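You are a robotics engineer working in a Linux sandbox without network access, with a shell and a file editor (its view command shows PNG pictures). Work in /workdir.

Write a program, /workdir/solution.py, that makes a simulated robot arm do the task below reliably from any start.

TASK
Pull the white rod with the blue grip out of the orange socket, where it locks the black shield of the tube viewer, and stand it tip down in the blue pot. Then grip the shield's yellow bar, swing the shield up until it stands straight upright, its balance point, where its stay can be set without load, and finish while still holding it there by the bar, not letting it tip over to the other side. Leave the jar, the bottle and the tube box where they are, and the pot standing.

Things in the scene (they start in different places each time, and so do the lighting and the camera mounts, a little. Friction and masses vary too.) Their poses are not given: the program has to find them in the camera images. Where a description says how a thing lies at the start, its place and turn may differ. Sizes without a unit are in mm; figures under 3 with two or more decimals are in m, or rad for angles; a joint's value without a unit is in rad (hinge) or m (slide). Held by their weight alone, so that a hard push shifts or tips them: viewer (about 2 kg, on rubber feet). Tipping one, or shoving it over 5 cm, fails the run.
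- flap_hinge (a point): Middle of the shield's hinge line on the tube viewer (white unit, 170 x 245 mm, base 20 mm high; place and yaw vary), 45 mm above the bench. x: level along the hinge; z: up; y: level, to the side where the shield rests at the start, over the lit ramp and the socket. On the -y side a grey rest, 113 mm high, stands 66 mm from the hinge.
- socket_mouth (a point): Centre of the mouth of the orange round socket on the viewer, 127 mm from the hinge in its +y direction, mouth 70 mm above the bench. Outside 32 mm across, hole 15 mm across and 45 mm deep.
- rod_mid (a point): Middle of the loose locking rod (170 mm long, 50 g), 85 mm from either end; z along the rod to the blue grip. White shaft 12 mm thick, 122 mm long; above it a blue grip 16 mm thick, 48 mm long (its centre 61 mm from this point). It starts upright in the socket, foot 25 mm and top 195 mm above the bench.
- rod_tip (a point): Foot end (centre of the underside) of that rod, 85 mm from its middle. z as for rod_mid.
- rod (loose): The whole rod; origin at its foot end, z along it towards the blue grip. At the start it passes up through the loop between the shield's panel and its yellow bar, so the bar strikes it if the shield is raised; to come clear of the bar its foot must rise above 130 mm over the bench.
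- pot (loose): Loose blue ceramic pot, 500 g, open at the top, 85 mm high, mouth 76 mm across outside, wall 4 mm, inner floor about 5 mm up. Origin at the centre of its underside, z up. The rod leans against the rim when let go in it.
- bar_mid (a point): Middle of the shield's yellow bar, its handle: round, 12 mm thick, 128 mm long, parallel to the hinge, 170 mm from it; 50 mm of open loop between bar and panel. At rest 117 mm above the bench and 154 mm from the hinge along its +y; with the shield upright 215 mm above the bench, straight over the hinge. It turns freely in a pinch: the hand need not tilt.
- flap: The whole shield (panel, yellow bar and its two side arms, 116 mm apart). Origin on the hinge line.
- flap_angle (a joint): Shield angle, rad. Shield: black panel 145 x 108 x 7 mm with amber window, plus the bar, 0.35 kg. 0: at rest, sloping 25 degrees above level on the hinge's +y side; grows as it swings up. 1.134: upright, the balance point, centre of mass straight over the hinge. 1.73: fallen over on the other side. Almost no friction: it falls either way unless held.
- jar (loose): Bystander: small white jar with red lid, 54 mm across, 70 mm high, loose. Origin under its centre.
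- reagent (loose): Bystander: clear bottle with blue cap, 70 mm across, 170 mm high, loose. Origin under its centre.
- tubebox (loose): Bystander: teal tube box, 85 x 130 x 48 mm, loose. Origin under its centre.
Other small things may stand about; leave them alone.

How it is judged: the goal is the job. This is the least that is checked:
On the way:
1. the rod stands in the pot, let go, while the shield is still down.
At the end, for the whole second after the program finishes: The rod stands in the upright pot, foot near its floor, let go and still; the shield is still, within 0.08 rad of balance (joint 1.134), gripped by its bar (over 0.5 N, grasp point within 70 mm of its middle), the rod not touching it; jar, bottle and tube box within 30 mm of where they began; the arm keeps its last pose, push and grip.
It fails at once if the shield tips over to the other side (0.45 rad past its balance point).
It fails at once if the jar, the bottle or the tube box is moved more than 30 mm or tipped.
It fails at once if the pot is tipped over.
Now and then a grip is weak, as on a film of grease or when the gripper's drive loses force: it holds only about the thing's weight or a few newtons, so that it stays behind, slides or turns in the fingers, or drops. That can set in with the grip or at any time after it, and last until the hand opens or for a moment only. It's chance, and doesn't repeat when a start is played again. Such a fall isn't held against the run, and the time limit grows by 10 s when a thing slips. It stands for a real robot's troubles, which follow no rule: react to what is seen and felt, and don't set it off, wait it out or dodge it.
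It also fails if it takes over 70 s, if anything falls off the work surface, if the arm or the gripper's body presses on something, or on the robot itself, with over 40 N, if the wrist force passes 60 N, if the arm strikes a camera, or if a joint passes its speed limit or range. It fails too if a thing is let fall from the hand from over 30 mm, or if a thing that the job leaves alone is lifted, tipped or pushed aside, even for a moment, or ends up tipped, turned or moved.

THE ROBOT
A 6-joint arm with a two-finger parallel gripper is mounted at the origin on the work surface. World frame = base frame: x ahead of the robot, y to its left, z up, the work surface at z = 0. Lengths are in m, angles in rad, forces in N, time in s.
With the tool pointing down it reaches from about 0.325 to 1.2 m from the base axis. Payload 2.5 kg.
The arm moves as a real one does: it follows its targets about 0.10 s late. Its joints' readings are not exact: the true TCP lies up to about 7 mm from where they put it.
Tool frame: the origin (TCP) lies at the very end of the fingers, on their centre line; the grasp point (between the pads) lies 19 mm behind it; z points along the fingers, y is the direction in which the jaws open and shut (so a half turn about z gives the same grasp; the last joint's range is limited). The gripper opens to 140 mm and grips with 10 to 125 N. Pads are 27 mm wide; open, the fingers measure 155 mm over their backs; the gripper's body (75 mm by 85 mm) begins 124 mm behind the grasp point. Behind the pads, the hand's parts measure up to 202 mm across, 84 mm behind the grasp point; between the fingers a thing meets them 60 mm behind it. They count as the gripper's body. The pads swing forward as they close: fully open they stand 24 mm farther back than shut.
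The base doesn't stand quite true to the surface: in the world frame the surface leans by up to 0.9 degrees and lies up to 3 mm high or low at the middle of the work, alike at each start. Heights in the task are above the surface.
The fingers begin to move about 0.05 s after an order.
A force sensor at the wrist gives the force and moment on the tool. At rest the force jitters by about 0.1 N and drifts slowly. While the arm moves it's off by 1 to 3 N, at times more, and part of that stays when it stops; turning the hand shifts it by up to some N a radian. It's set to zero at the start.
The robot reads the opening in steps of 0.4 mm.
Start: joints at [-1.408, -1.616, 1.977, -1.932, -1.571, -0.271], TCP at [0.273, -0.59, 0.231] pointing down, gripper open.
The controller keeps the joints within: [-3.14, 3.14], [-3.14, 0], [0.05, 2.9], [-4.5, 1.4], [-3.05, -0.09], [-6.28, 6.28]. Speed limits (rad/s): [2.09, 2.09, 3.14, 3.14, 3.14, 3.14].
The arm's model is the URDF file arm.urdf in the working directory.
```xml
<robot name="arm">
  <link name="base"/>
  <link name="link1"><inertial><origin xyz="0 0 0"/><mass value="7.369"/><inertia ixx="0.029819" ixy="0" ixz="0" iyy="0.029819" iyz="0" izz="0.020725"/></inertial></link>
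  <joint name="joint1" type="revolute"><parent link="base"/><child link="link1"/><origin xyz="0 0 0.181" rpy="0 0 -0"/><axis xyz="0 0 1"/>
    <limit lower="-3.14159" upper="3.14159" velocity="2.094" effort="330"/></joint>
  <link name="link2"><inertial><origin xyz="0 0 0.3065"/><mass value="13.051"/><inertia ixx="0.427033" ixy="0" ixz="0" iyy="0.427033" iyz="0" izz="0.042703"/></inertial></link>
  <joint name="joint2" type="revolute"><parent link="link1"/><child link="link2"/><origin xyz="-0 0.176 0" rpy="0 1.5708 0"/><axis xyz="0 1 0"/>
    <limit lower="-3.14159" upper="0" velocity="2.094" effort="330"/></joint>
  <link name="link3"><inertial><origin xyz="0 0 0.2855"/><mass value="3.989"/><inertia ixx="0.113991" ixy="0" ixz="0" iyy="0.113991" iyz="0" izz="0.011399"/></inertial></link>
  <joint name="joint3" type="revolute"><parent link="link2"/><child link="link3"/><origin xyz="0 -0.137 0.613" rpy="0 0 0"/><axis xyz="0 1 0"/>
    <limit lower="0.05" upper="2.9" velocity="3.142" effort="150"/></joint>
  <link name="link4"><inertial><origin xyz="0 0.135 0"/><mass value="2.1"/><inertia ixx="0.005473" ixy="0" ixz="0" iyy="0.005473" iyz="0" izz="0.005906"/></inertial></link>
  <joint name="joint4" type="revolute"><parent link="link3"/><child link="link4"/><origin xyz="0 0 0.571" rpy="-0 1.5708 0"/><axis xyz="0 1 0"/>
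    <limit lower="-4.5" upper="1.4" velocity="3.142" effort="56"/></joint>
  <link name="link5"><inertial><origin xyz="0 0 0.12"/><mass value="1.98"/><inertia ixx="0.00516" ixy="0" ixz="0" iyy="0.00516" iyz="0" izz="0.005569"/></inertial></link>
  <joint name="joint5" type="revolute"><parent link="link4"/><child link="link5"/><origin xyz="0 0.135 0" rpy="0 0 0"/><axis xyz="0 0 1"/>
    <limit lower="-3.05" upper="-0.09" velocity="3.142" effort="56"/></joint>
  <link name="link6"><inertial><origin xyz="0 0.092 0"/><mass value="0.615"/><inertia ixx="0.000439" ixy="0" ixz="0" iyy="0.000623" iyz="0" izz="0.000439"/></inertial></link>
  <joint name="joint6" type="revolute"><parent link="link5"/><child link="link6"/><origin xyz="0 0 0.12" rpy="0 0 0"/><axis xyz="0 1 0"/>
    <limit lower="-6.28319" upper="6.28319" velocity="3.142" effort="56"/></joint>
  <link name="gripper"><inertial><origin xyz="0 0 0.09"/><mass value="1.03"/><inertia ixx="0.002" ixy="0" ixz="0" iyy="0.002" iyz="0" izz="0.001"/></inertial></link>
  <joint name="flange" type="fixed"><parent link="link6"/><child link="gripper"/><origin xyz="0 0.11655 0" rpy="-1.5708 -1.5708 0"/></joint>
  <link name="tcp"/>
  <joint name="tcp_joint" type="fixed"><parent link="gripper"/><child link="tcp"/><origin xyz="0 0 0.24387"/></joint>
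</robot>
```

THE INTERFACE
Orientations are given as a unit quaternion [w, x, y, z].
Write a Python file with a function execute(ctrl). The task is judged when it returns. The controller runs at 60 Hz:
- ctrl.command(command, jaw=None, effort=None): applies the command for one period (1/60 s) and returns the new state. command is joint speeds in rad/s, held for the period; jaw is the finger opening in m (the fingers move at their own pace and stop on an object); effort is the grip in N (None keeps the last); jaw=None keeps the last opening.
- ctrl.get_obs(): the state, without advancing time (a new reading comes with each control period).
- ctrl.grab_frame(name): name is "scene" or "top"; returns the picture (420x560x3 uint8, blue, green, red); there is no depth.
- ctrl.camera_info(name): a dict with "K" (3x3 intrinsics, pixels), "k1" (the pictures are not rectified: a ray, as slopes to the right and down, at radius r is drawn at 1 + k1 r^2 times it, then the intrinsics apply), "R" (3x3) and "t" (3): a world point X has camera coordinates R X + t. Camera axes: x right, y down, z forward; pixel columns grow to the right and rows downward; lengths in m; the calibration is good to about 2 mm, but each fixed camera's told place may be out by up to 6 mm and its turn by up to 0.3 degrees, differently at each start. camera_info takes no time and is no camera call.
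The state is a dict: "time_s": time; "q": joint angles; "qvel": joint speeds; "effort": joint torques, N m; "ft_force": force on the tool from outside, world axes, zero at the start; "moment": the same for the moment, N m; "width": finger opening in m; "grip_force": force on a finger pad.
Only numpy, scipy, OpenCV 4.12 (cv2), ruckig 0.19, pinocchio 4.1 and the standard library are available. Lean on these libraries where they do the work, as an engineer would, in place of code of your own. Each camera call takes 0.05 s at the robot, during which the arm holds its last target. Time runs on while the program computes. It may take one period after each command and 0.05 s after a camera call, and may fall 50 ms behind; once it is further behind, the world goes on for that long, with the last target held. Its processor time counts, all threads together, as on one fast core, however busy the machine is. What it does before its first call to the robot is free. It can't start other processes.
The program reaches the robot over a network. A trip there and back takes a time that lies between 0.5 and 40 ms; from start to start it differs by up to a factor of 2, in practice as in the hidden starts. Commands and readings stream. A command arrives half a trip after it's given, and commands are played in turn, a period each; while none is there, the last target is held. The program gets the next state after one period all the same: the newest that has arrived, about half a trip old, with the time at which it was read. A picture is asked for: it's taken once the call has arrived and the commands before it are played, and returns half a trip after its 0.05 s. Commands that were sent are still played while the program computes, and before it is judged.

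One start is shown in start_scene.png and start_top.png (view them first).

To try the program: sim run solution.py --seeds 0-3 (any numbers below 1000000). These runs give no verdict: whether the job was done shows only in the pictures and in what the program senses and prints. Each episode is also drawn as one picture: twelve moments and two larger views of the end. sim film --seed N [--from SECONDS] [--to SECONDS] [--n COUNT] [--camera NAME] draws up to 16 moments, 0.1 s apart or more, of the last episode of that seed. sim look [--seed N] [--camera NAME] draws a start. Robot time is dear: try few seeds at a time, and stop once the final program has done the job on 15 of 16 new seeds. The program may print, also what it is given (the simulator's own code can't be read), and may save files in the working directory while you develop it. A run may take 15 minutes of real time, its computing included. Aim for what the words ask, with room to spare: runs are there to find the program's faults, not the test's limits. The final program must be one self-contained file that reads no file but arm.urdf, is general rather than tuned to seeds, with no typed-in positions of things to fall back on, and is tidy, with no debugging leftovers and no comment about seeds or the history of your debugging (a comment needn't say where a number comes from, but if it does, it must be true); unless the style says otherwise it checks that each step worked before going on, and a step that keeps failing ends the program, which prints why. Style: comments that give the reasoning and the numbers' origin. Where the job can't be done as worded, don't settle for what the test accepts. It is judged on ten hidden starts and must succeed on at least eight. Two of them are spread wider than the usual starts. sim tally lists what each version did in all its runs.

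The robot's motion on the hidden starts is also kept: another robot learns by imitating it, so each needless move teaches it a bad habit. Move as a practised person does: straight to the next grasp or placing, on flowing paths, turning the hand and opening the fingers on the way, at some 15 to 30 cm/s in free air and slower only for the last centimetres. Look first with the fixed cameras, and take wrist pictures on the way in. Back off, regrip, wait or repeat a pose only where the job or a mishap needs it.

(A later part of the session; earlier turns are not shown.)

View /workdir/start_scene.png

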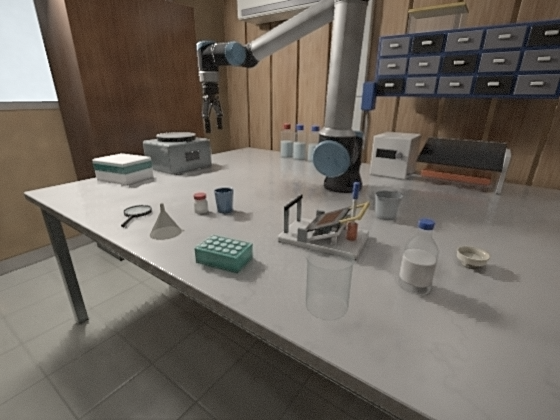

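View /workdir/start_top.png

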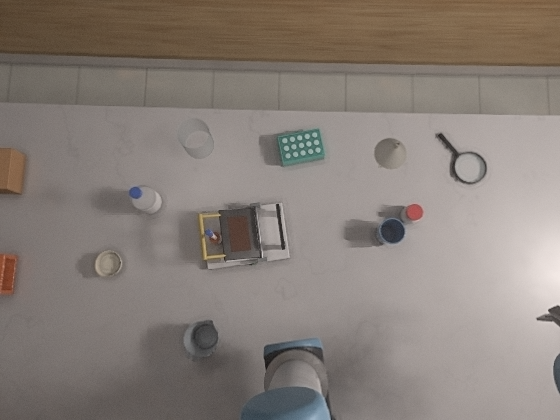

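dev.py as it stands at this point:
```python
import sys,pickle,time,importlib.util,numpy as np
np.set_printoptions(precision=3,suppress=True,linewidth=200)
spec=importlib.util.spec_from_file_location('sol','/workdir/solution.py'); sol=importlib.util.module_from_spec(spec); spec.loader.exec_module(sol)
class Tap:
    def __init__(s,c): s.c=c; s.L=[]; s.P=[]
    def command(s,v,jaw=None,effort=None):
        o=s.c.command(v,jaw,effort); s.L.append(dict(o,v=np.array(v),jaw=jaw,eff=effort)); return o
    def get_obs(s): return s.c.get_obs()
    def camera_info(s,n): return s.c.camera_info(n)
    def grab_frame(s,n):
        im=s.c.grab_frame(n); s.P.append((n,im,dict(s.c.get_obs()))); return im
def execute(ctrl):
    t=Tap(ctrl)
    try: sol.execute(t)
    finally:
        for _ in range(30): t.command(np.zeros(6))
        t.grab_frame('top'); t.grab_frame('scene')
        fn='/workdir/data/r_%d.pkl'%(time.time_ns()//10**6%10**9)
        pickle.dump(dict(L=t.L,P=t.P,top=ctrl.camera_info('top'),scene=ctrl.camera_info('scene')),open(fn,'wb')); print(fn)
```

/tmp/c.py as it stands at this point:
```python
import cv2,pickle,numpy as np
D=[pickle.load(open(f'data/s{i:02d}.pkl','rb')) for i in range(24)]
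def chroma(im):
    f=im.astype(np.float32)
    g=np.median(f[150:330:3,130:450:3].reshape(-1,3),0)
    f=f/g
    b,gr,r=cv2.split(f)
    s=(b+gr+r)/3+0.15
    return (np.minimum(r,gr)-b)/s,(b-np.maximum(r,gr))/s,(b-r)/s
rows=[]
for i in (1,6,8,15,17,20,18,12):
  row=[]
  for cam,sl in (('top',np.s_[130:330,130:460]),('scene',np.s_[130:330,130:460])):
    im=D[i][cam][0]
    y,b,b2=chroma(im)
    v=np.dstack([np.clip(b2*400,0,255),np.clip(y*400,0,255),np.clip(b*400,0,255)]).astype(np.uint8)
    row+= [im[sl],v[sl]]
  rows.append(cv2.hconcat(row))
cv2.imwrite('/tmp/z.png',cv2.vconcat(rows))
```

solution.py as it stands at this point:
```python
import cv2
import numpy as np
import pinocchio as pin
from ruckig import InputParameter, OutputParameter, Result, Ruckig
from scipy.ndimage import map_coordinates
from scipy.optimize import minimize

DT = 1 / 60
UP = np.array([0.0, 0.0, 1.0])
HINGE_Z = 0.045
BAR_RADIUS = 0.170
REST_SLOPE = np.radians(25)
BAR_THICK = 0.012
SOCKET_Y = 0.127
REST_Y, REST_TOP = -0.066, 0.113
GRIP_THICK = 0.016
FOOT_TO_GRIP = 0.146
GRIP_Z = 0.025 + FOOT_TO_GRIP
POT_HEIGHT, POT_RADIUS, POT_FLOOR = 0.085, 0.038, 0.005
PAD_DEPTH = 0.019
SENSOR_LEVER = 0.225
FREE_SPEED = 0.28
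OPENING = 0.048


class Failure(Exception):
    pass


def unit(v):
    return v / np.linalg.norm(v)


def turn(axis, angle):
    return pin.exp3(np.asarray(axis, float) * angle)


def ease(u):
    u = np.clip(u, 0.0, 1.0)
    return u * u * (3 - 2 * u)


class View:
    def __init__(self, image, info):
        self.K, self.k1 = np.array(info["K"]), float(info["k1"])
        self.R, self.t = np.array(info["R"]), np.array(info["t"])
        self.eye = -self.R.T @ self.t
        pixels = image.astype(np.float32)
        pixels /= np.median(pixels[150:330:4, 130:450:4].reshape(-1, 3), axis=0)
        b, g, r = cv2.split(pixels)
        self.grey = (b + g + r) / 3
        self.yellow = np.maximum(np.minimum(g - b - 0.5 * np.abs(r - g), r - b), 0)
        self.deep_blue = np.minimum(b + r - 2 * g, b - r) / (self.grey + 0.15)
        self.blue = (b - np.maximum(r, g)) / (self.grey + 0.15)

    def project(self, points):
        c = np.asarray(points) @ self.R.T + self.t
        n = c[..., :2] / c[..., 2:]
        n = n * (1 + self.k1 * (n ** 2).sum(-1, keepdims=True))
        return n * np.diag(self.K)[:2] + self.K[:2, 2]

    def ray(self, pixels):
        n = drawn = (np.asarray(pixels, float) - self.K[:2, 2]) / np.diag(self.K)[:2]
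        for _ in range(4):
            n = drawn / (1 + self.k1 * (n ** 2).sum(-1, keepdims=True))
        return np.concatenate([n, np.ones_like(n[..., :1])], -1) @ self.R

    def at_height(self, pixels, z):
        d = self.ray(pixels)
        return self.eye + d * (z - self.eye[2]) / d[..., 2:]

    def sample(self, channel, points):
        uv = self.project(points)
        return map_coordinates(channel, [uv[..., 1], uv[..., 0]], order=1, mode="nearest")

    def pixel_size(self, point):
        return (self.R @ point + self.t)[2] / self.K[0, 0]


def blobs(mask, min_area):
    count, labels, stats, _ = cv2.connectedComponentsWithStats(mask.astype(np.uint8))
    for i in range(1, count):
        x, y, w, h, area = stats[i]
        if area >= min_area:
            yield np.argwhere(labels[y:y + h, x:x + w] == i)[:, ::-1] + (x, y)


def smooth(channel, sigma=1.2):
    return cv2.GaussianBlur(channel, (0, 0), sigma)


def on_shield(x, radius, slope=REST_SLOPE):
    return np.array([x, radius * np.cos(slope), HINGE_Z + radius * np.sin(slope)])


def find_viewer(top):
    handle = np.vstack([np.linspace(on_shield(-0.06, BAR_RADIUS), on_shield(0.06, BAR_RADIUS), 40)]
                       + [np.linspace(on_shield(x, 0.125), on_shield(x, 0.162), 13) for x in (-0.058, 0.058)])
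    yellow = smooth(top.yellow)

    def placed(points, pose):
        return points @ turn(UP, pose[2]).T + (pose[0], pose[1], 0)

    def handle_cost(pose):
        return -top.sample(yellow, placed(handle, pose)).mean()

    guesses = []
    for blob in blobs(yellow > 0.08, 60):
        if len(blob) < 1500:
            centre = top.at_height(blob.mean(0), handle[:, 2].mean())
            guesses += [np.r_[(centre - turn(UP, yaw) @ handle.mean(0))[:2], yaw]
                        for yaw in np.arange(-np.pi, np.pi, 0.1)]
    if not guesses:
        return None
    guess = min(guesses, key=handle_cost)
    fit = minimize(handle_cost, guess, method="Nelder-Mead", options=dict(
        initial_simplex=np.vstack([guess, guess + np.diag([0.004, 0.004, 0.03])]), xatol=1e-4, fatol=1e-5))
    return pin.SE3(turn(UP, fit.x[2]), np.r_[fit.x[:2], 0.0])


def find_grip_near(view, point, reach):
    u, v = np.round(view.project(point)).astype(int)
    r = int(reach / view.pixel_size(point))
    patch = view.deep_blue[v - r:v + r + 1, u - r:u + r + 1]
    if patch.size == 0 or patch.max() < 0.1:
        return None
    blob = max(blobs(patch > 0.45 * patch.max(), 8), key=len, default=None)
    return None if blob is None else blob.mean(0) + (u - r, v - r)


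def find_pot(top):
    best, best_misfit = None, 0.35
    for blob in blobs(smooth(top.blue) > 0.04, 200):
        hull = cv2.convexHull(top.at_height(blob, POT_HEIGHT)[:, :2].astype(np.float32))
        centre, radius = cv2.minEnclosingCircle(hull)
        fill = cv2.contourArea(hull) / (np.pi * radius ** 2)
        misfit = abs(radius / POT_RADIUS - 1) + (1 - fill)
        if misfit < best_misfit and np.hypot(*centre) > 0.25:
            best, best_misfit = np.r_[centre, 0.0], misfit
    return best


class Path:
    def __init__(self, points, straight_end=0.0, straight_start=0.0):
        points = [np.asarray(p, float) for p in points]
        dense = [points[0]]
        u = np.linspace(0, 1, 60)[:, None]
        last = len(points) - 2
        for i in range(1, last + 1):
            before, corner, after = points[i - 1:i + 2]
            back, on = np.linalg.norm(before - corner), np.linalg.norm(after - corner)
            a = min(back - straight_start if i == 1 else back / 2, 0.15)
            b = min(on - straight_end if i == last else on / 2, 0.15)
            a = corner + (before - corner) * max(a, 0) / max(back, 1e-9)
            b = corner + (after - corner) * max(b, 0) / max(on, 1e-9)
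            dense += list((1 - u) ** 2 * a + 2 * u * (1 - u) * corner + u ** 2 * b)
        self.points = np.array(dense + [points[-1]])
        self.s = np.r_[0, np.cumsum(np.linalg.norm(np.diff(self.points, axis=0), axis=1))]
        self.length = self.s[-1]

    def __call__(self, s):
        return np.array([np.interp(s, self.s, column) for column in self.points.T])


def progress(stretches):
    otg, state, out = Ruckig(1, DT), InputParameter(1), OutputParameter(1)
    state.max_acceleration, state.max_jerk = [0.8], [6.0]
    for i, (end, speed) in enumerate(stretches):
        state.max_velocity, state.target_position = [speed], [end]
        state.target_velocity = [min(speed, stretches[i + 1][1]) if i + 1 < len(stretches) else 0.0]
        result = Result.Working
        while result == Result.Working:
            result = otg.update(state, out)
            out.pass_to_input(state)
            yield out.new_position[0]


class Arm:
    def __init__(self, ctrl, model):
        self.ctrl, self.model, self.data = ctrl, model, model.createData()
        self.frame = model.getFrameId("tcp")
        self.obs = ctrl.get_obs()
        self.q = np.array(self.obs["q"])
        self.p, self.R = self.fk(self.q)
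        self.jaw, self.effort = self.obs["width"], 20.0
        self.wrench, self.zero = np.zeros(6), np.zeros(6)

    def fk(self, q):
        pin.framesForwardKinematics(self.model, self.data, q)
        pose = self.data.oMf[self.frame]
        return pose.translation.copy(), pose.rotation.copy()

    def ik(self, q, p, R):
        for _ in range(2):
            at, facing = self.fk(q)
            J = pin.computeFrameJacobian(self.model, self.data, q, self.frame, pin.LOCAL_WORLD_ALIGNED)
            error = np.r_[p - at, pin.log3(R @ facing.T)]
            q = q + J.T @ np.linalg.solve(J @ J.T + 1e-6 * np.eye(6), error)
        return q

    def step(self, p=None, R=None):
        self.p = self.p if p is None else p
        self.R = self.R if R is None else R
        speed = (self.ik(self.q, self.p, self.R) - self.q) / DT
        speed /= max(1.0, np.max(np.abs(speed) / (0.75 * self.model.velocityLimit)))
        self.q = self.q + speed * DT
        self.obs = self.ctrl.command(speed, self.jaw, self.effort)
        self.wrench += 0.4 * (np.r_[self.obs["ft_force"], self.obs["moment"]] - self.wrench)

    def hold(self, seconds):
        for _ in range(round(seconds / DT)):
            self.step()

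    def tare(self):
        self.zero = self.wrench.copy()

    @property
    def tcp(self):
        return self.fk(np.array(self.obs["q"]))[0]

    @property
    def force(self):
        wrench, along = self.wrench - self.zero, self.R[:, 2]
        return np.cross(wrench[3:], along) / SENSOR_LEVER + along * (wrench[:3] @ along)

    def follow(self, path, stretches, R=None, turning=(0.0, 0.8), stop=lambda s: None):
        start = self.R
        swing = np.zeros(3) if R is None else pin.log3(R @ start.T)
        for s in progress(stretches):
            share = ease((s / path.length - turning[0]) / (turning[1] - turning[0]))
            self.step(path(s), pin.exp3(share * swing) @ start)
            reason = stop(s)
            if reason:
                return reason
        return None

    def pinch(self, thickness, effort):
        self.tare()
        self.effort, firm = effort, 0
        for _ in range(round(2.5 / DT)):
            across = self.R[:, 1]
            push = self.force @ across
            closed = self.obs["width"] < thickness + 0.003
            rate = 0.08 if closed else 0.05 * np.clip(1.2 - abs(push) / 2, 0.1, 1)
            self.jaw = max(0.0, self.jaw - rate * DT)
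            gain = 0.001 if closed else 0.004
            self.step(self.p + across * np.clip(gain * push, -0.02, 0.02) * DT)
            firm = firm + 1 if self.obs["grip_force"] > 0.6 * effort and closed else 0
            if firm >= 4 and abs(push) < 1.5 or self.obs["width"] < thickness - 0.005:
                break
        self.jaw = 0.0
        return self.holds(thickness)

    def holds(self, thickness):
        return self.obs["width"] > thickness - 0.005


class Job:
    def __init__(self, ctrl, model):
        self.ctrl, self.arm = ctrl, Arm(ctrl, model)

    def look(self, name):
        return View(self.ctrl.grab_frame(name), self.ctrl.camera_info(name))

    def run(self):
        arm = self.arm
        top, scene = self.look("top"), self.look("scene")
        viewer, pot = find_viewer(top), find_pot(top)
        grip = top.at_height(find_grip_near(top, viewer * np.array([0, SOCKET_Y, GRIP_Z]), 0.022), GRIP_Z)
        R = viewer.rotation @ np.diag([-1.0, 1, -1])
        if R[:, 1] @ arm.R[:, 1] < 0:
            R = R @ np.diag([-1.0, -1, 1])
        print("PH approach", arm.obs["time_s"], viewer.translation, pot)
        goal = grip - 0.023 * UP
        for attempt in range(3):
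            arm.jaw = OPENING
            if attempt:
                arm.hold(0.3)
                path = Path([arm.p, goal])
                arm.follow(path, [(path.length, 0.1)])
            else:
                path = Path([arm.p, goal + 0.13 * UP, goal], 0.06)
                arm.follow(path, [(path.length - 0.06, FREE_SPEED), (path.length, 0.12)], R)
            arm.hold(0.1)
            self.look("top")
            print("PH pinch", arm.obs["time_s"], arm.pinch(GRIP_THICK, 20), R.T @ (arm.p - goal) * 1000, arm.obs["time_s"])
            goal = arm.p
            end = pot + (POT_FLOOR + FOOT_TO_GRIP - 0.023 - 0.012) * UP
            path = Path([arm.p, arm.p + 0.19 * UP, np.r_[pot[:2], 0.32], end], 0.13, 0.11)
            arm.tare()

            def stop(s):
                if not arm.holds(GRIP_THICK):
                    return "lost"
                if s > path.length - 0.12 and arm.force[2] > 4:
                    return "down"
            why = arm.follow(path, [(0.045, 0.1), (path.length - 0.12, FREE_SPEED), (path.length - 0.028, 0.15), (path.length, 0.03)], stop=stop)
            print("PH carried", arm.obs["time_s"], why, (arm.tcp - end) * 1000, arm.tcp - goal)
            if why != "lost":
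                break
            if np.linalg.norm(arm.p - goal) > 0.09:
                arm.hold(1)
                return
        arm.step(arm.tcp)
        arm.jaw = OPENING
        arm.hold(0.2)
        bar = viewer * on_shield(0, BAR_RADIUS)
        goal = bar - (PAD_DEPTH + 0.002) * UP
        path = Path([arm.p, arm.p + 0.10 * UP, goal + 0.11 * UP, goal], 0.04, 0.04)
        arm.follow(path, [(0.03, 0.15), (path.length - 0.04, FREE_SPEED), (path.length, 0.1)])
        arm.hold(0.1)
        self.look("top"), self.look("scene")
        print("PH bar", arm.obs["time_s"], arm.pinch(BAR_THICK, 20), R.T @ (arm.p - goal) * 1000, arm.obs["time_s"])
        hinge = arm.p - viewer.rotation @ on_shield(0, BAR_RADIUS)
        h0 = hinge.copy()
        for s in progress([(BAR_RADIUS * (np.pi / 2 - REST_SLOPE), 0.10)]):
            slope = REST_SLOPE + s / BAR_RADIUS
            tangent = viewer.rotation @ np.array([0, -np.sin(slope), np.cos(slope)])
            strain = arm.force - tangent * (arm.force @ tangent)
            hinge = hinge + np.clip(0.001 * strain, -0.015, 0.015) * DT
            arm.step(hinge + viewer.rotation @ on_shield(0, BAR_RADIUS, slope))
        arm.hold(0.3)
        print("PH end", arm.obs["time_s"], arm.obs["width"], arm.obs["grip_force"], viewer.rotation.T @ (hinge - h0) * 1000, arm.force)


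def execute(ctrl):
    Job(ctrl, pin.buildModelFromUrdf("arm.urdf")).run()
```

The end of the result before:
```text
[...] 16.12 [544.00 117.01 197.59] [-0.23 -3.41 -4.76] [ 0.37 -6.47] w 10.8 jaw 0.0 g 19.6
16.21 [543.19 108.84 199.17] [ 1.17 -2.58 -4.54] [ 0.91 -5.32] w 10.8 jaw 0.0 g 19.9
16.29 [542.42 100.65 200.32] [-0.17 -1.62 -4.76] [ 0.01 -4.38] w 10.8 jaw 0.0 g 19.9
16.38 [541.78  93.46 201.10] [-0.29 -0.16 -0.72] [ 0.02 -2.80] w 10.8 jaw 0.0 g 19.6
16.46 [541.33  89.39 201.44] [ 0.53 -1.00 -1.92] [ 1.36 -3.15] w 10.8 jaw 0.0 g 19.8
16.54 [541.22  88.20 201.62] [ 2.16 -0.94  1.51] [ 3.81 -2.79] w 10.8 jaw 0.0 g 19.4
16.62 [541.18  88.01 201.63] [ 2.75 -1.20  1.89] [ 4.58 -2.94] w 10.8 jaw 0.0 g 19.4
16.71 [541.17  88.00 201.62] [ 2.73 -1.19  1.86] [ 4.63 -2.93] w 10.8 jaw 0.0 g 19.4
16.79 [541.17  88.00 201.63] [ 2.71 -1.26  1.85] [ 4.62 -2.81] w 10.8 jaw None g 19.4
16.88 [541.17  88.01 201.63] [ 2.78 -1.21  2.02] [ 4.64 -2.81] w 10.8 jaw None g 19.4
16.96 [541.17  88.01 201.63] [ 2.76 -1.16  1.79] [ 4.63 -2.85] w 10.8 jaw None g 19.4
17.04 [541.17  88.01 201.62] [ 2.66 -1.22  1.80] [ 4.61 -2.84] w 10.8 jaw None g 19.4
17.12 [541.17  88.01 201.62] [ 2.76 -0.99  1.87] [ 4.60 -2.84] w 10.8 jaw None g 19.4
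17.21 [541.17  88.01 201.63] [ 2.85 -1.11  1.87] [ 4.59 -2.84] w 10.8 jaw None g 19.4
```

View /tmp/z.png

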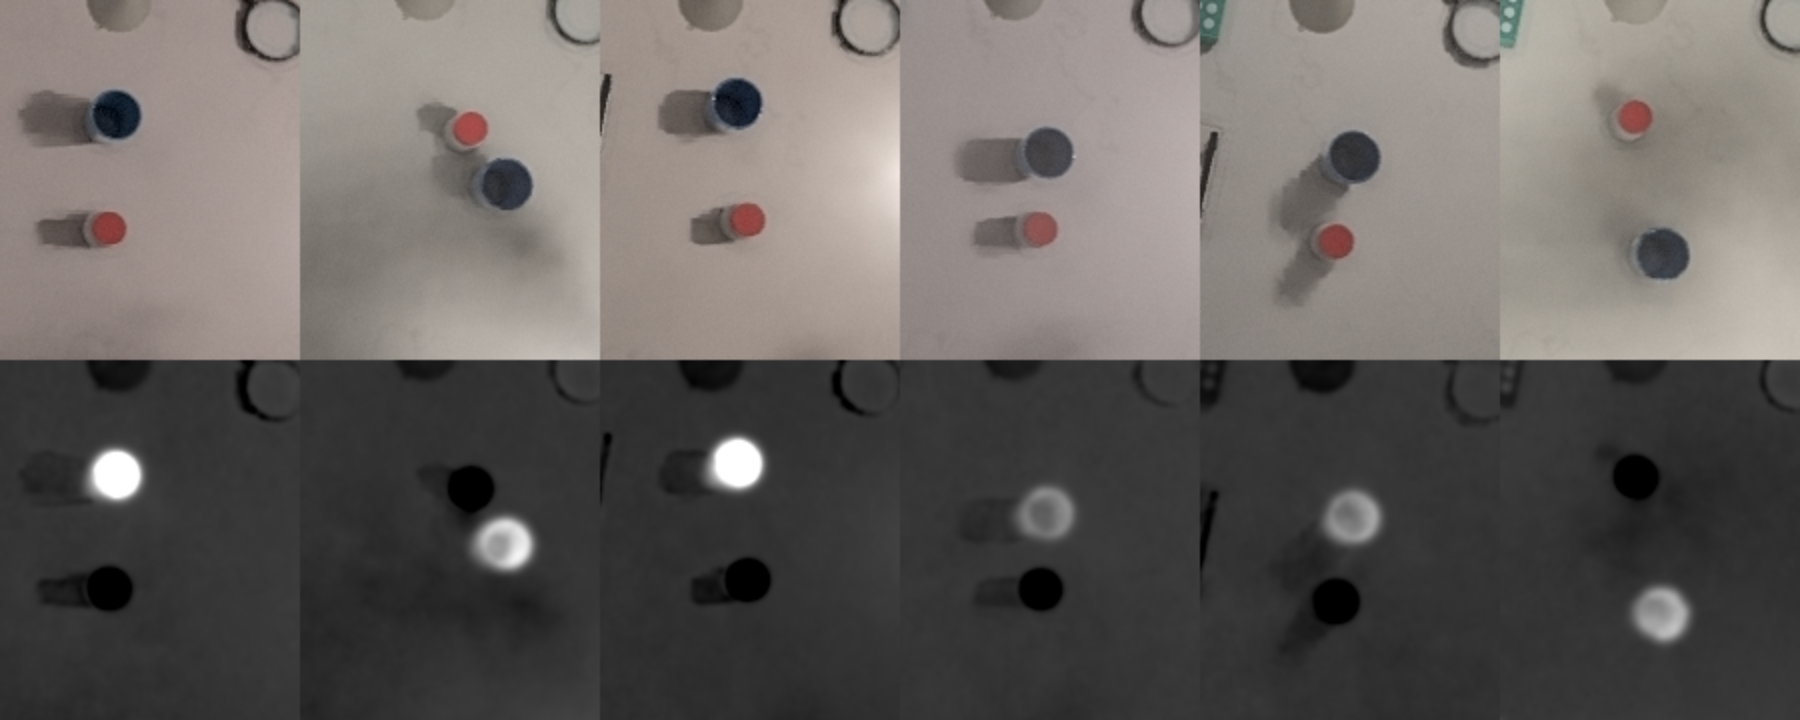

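```bash
cd /workdir; python3 - <<'E'
s=open('solution.py').read()
s=s.replace("SENSOR_LEVER = 0.225","SENSOR_LEVER = 0.341")
s=s.replace('''    for blob in blobs(smooth(top.blue) > 0.04, 200):
''','''    blue = smooth(top.blue)
    for blob in blobs(blue > 0.04, 200):
        strength = blue[blob[:, 1], blob[:, 0]]
        blob = blob[strength > 0.5 * np.percentile(strength, 75)]
''')
a=s.index("    def pinch("); b=s.index("    def holds(")
s=s[:a]+'''    def pinch(self, thickness, effort):
        self.tare()
        self.effort, firm = effort, 0
        for _ in range(round(2.5 / DT)):
            across = self.R[:, 1]
            push = self.force @ across
            gap = self.obs["width"] - thickness
            rate = 0.05 * np.clip(1.2 - abs(push) / 1.5, 0.1, 1) if gap > 0.0005 else 0.1
            self.jaw = max(0.0, self.jaw - rate * DT)
            gain = np.interp(gap, [0.0, 0.004], [0.0005, 0.008])
            self.step(self.p + across * np.clip(gain * push, -0.025, 0.025) * DT)
            firm = firm + 1 if self.obs["grip_force"] > 0.6 * effort and gap < 0.002 else 0
            if firm >= 4 or gap < -0.005:
                break
        self.jaw = 0.0
        return self.holds(thickness)

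'''+s[b:]
s=s.replace("(PAD_DEPTH + 0.002)","(PAD_DEPTH + 0.005)").replace("arm.pinch(BAR_THICK, 20)","arm.pinch(BAR_THICK, 15)")
a=s.index("            tangent = "); b=s.index("        arm.hold(0.3)\n        print(\"PH end")
s=s[:a]+'''            outward = viewer.rotation @ np.array([0, np.cos(slope), np.sin(slope)])
            along = viewer.rotation[:, 0]
            give = 0.0003 * (arm.force @ along) * along + 0.0005 * (arm.force @ outward) * UP
            hinge = hinge + give * DT
            arm.step(hinge + viewer.rotation @ on_shield(0, BAR_RADIUS, slope) + BAR_THICK / 2 * (slope - REST_SLOPE) * UP)
'''+s[b:]
open('solution.py','w').write(s)
E
python3 - <<'E'
import pickle,numpy as np,solution as S
for i in range(24):
    d=pickle.load(open(f'data/s{i:02d}.pkl','rb')); T=S.View(d['top'][0],d['top_info'])
    assert S.find_pot(T) is not None,i
E
sed -i 's/\/.225/\/.341/' /tmp/log.py
sim run dev.py --seeds 4-13 | tee run1.txt | grep -v drawn
```

```text
seed 4: ran (18.79 s)
  peaks (forces smoothed over 0.04 s; joint_speed as a share of its limit): {'wrist_N': 22.41, 'joint_speed': 0.3}
  printed:
    PH approach 0.0 [0.614 0.165 0.   ] [ 0.433 -0.153  0.   ]
    PH pinch 4.7 True [-0.    -0.353  0.   ] 5.5333
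    PH carried 9.7667 down [ 0.096 -0.057 16.709] [-0.185 -0.444 -0.015]
    PH bar 13.2333 True [-0.    -4.142  0.   ] 14.375
    PH end 16.875 0.011194 14.523634761571884 [-1.615  0.     2.048] [-0.041  1.378 -0.598]
    /workdir/data/r_224850485.pkl
seed 5: ran (17.65 s)
  peaks (forces smoothed over 0.04 s; joint_speed as a share of its limit): {'wrist_N': 18.72, 'joint_speed': 0.26}
  printed:
    PH approach 0.0 [ 0.6   -0.019  0.   ] [ 0.6   -0.302  0.   ]
    PH pinch 4.1167 True [0.    0.022 0.   ] 4.9583
    PH carried 8.8917 down [ 0.006 -0.006 17.458] [-0.044 -0.403 -0.015]
    PH bar 12.0917 True [-0.    -3.188  0.   ] 13.225
    PH end 15.725 0.011194 14.522789418697357 [-0.288  0.     1.608] [2.635 0.772 0.27 ]
    /workdir/data/r_224845793.pkl
seed 6: ran (17.58 s)
  peaks (forces smoothed over 0.04 s; joint_speed as a share of its limit): {'wrist_N': 19.66, 'joint_speed': 0.29}
  printed:
    PH approach 0.0 [ 0.548 -0.003  0.   ] [ 0.567 -0.277  0.   ]
    PH pinch 4.0833 True [-0.    -0.123  0.   ] 4.9333
    PH carried 8.85 down [ 0.03  -0.014 17.48 ] [-0.011 -0.4   -0.015]
    PH bar 12.0167 True [ 0.    -4.349  0.   ] 13.1583
    PH end 15.6583 0.011194 14.51972633600235 [-1.561 -0.     2.157] [ 0.249  1.392 -0.967]
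    /workdir/data/r_224847689.pkl
seed 7: ran (17.87 s)
  peaks (forces smoothed over 0.04 s; joint_speed as a share of its limit): {'wrist_N': 19.54, 'joint_speed': 0.29}
  printed:
    PH approach 0.0 [0.522 0.054 0.   ] [ 0.417 -0.218  0.   ]
    PH pinch 4.2333 True [-0.    -0.205  0.   ] 5.0583
    PH carried 9.075 down [-0.002  0.002 16.247] [-0.184 -0.375 -0.016]
    PH bar 12.3083 True [ 0.    -5.086  0.   ] 13.4583
    PH end 15.9583 0.011194 14.561911672353745 [-1.801 -0.     1.347] [ 0.055  1.695 -0.401]
    /workdir/data/r_224848811.pkl
seed 8: ran (18.02 s)
  peaks (forces smoothed over 0.04 s; joint_speed as a share of its limit): {'wrist_N': 19.33, 'joint_speed': 0.35}
  printed:
    PH approach 0.0 [0.435 0.029 0.   ] [ 0.511 -0.314  0.   ]
    PH pinch 4.0667 True [-0.    -0.082  0.   ] 4.9167
    PH carried 9.05 down [-0.01   0.005 18.996] [ 0.061 -0.472 -0.013]
    PH bar 12.4833 True [ 0.    -3.705  0.   ] 13.6
    PH end 16.1 0.011194 14.519609659910202 [-0.484  0.     2.07 ] [ 2.518  1.148 -0.847]
    /workdir/data/r_224870117.pkl
seed 9: ran (17.01 s)
  peaks (forces smoothed over 0.04 s; joint_speed as a share of its limit): {'wrist_N': 19.78, 'joint_speed': 0.32}
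  printed:
    PH approach 0.0 [0.545 0.064 0.   ] [ 0.518 -0.126  0.   ]
    PH pinch 4.25 True [0.   0.11 0.  ] 5.0917
    PH carried 8.7583 down [ 0.019 -0.022 15.97 ] [-0.003 -0.317 -0.016]
    PH bar 11.625 True [-0.    -0.071  0.   ] 12.5917
    PH end 15.0917 0.011194 14.534238427877426 [-0.521 -0.     2.375] [ 0.79   1.503 -0.521]
    /workdir/data/r_224869143.pkl
seed 10: ran (17.09 s)
  peaks (forces smoothed over 0.04 s; joint_speed as a share of its limit): {'wrist_N': 17.93, 'joint_speed': 0.31}
  printed:
    PH approach 0.0 [ 0.501 -0.035  0.   ] [ 0.495 -0.288  0.   ]
    PH pinch 3.9 True [-0.     0.025  0.   ] 4.7417
    PH carried 8.5917 down [-0.012  0.015 17.429] [-0.01  -0.382 -0.015]
    PH bar 11.7083 True [ 0.    -0.548  0.   ] 12.675
    PH end 15.175 0.011194 14.521353542804718 [-1.044 -0.     2.334] [ 0.579  1.417 -0.13 ]
    /workdir/data/r_224871100.pkl
seed 11: ran (17.74 s)
  peaks (forces smoothed over 0.04 s; joint_speed as a share of its limit): {'wrist_N': 18.9, 'joint_speed': 0.3}
  printed:
    PH approach 0.0 [0.462 0.016 0.   ] [ 0.585 -0.27   0.   ]
    PH pinch 4.0 True [ 0.    -3.542  0.   ] 5.0333
    PH carried 8.9 down [ 0.08  -0.045 17.527] [ 0.037 -0.385 -0.014]
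    PH bar 12.0 True [-0.    -8.148  0.   ] 13.325
    PH end 15.825 0.011194 14.527317881584167 [-1.772 -0.     1.148] [ 1.046  1.103 -0.392]
    /workdir/data/r_224873765.pkl
seed 12: ran (22.26 s)
  peaks (forces smoothed over 0.04 s; joint_speed as a share of its limit): {'wrist_N': 21.45, 'joint_speed': 0.31}
  printed:
    PH approach 0.0 [0.588 0.156 0.   ] [ 0.423 -0.321  0.   ]
    PH pinch 4.6333 True [0.    0.207 0.   ] 5.4583
    PH carried 6.2083 lost [158.938 606.302  84.448] [-0.    -0.     0.052]
    PH pinch 7.5417 True [ 0.     0.048 -0.   ] 8.3667
    PH carried 12.8667 down [-0.002 -0.009 24.18 ] [-0.159 -0.606 -0.008]
    PH bar 16.85 True [0.    0.705 0.   ] 17.8417
    PH end 20.3417 0.011194 14.537738263607025 [-0.905  0.     2.091] [ 0.347  1.416 -0.184]
    /workdir/data/r_224915683.pkl
seed 13: ran (19.48 s)
  peaks (forces smoothed over 0.04 s; joint_speed as a share of its limit): {'wrist_N': 20.26, 'joint_speed': 0.3}
  printed:
    PH approach 0.0 [0.59 0.16 0.  ] [ 0.512 -0.335  0.   ]
    PH pinch 4.6417 True [-0.    0.04  0.  ] 5.4833
    PH carried 10.1167 down [ 0.057 -0.083 20.361] [-0.08  -0.623 -0.012]
    PH bar 14.1 True [-0.     0.217  0.   ] 15.0667
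    PH end 17.5667 0.011194 14.545005708932877 [-0.967 -0.     2.017] [ 0.732  1.325 -0.242]
    /workdir/data/r_224894467.pkl
10 run
```

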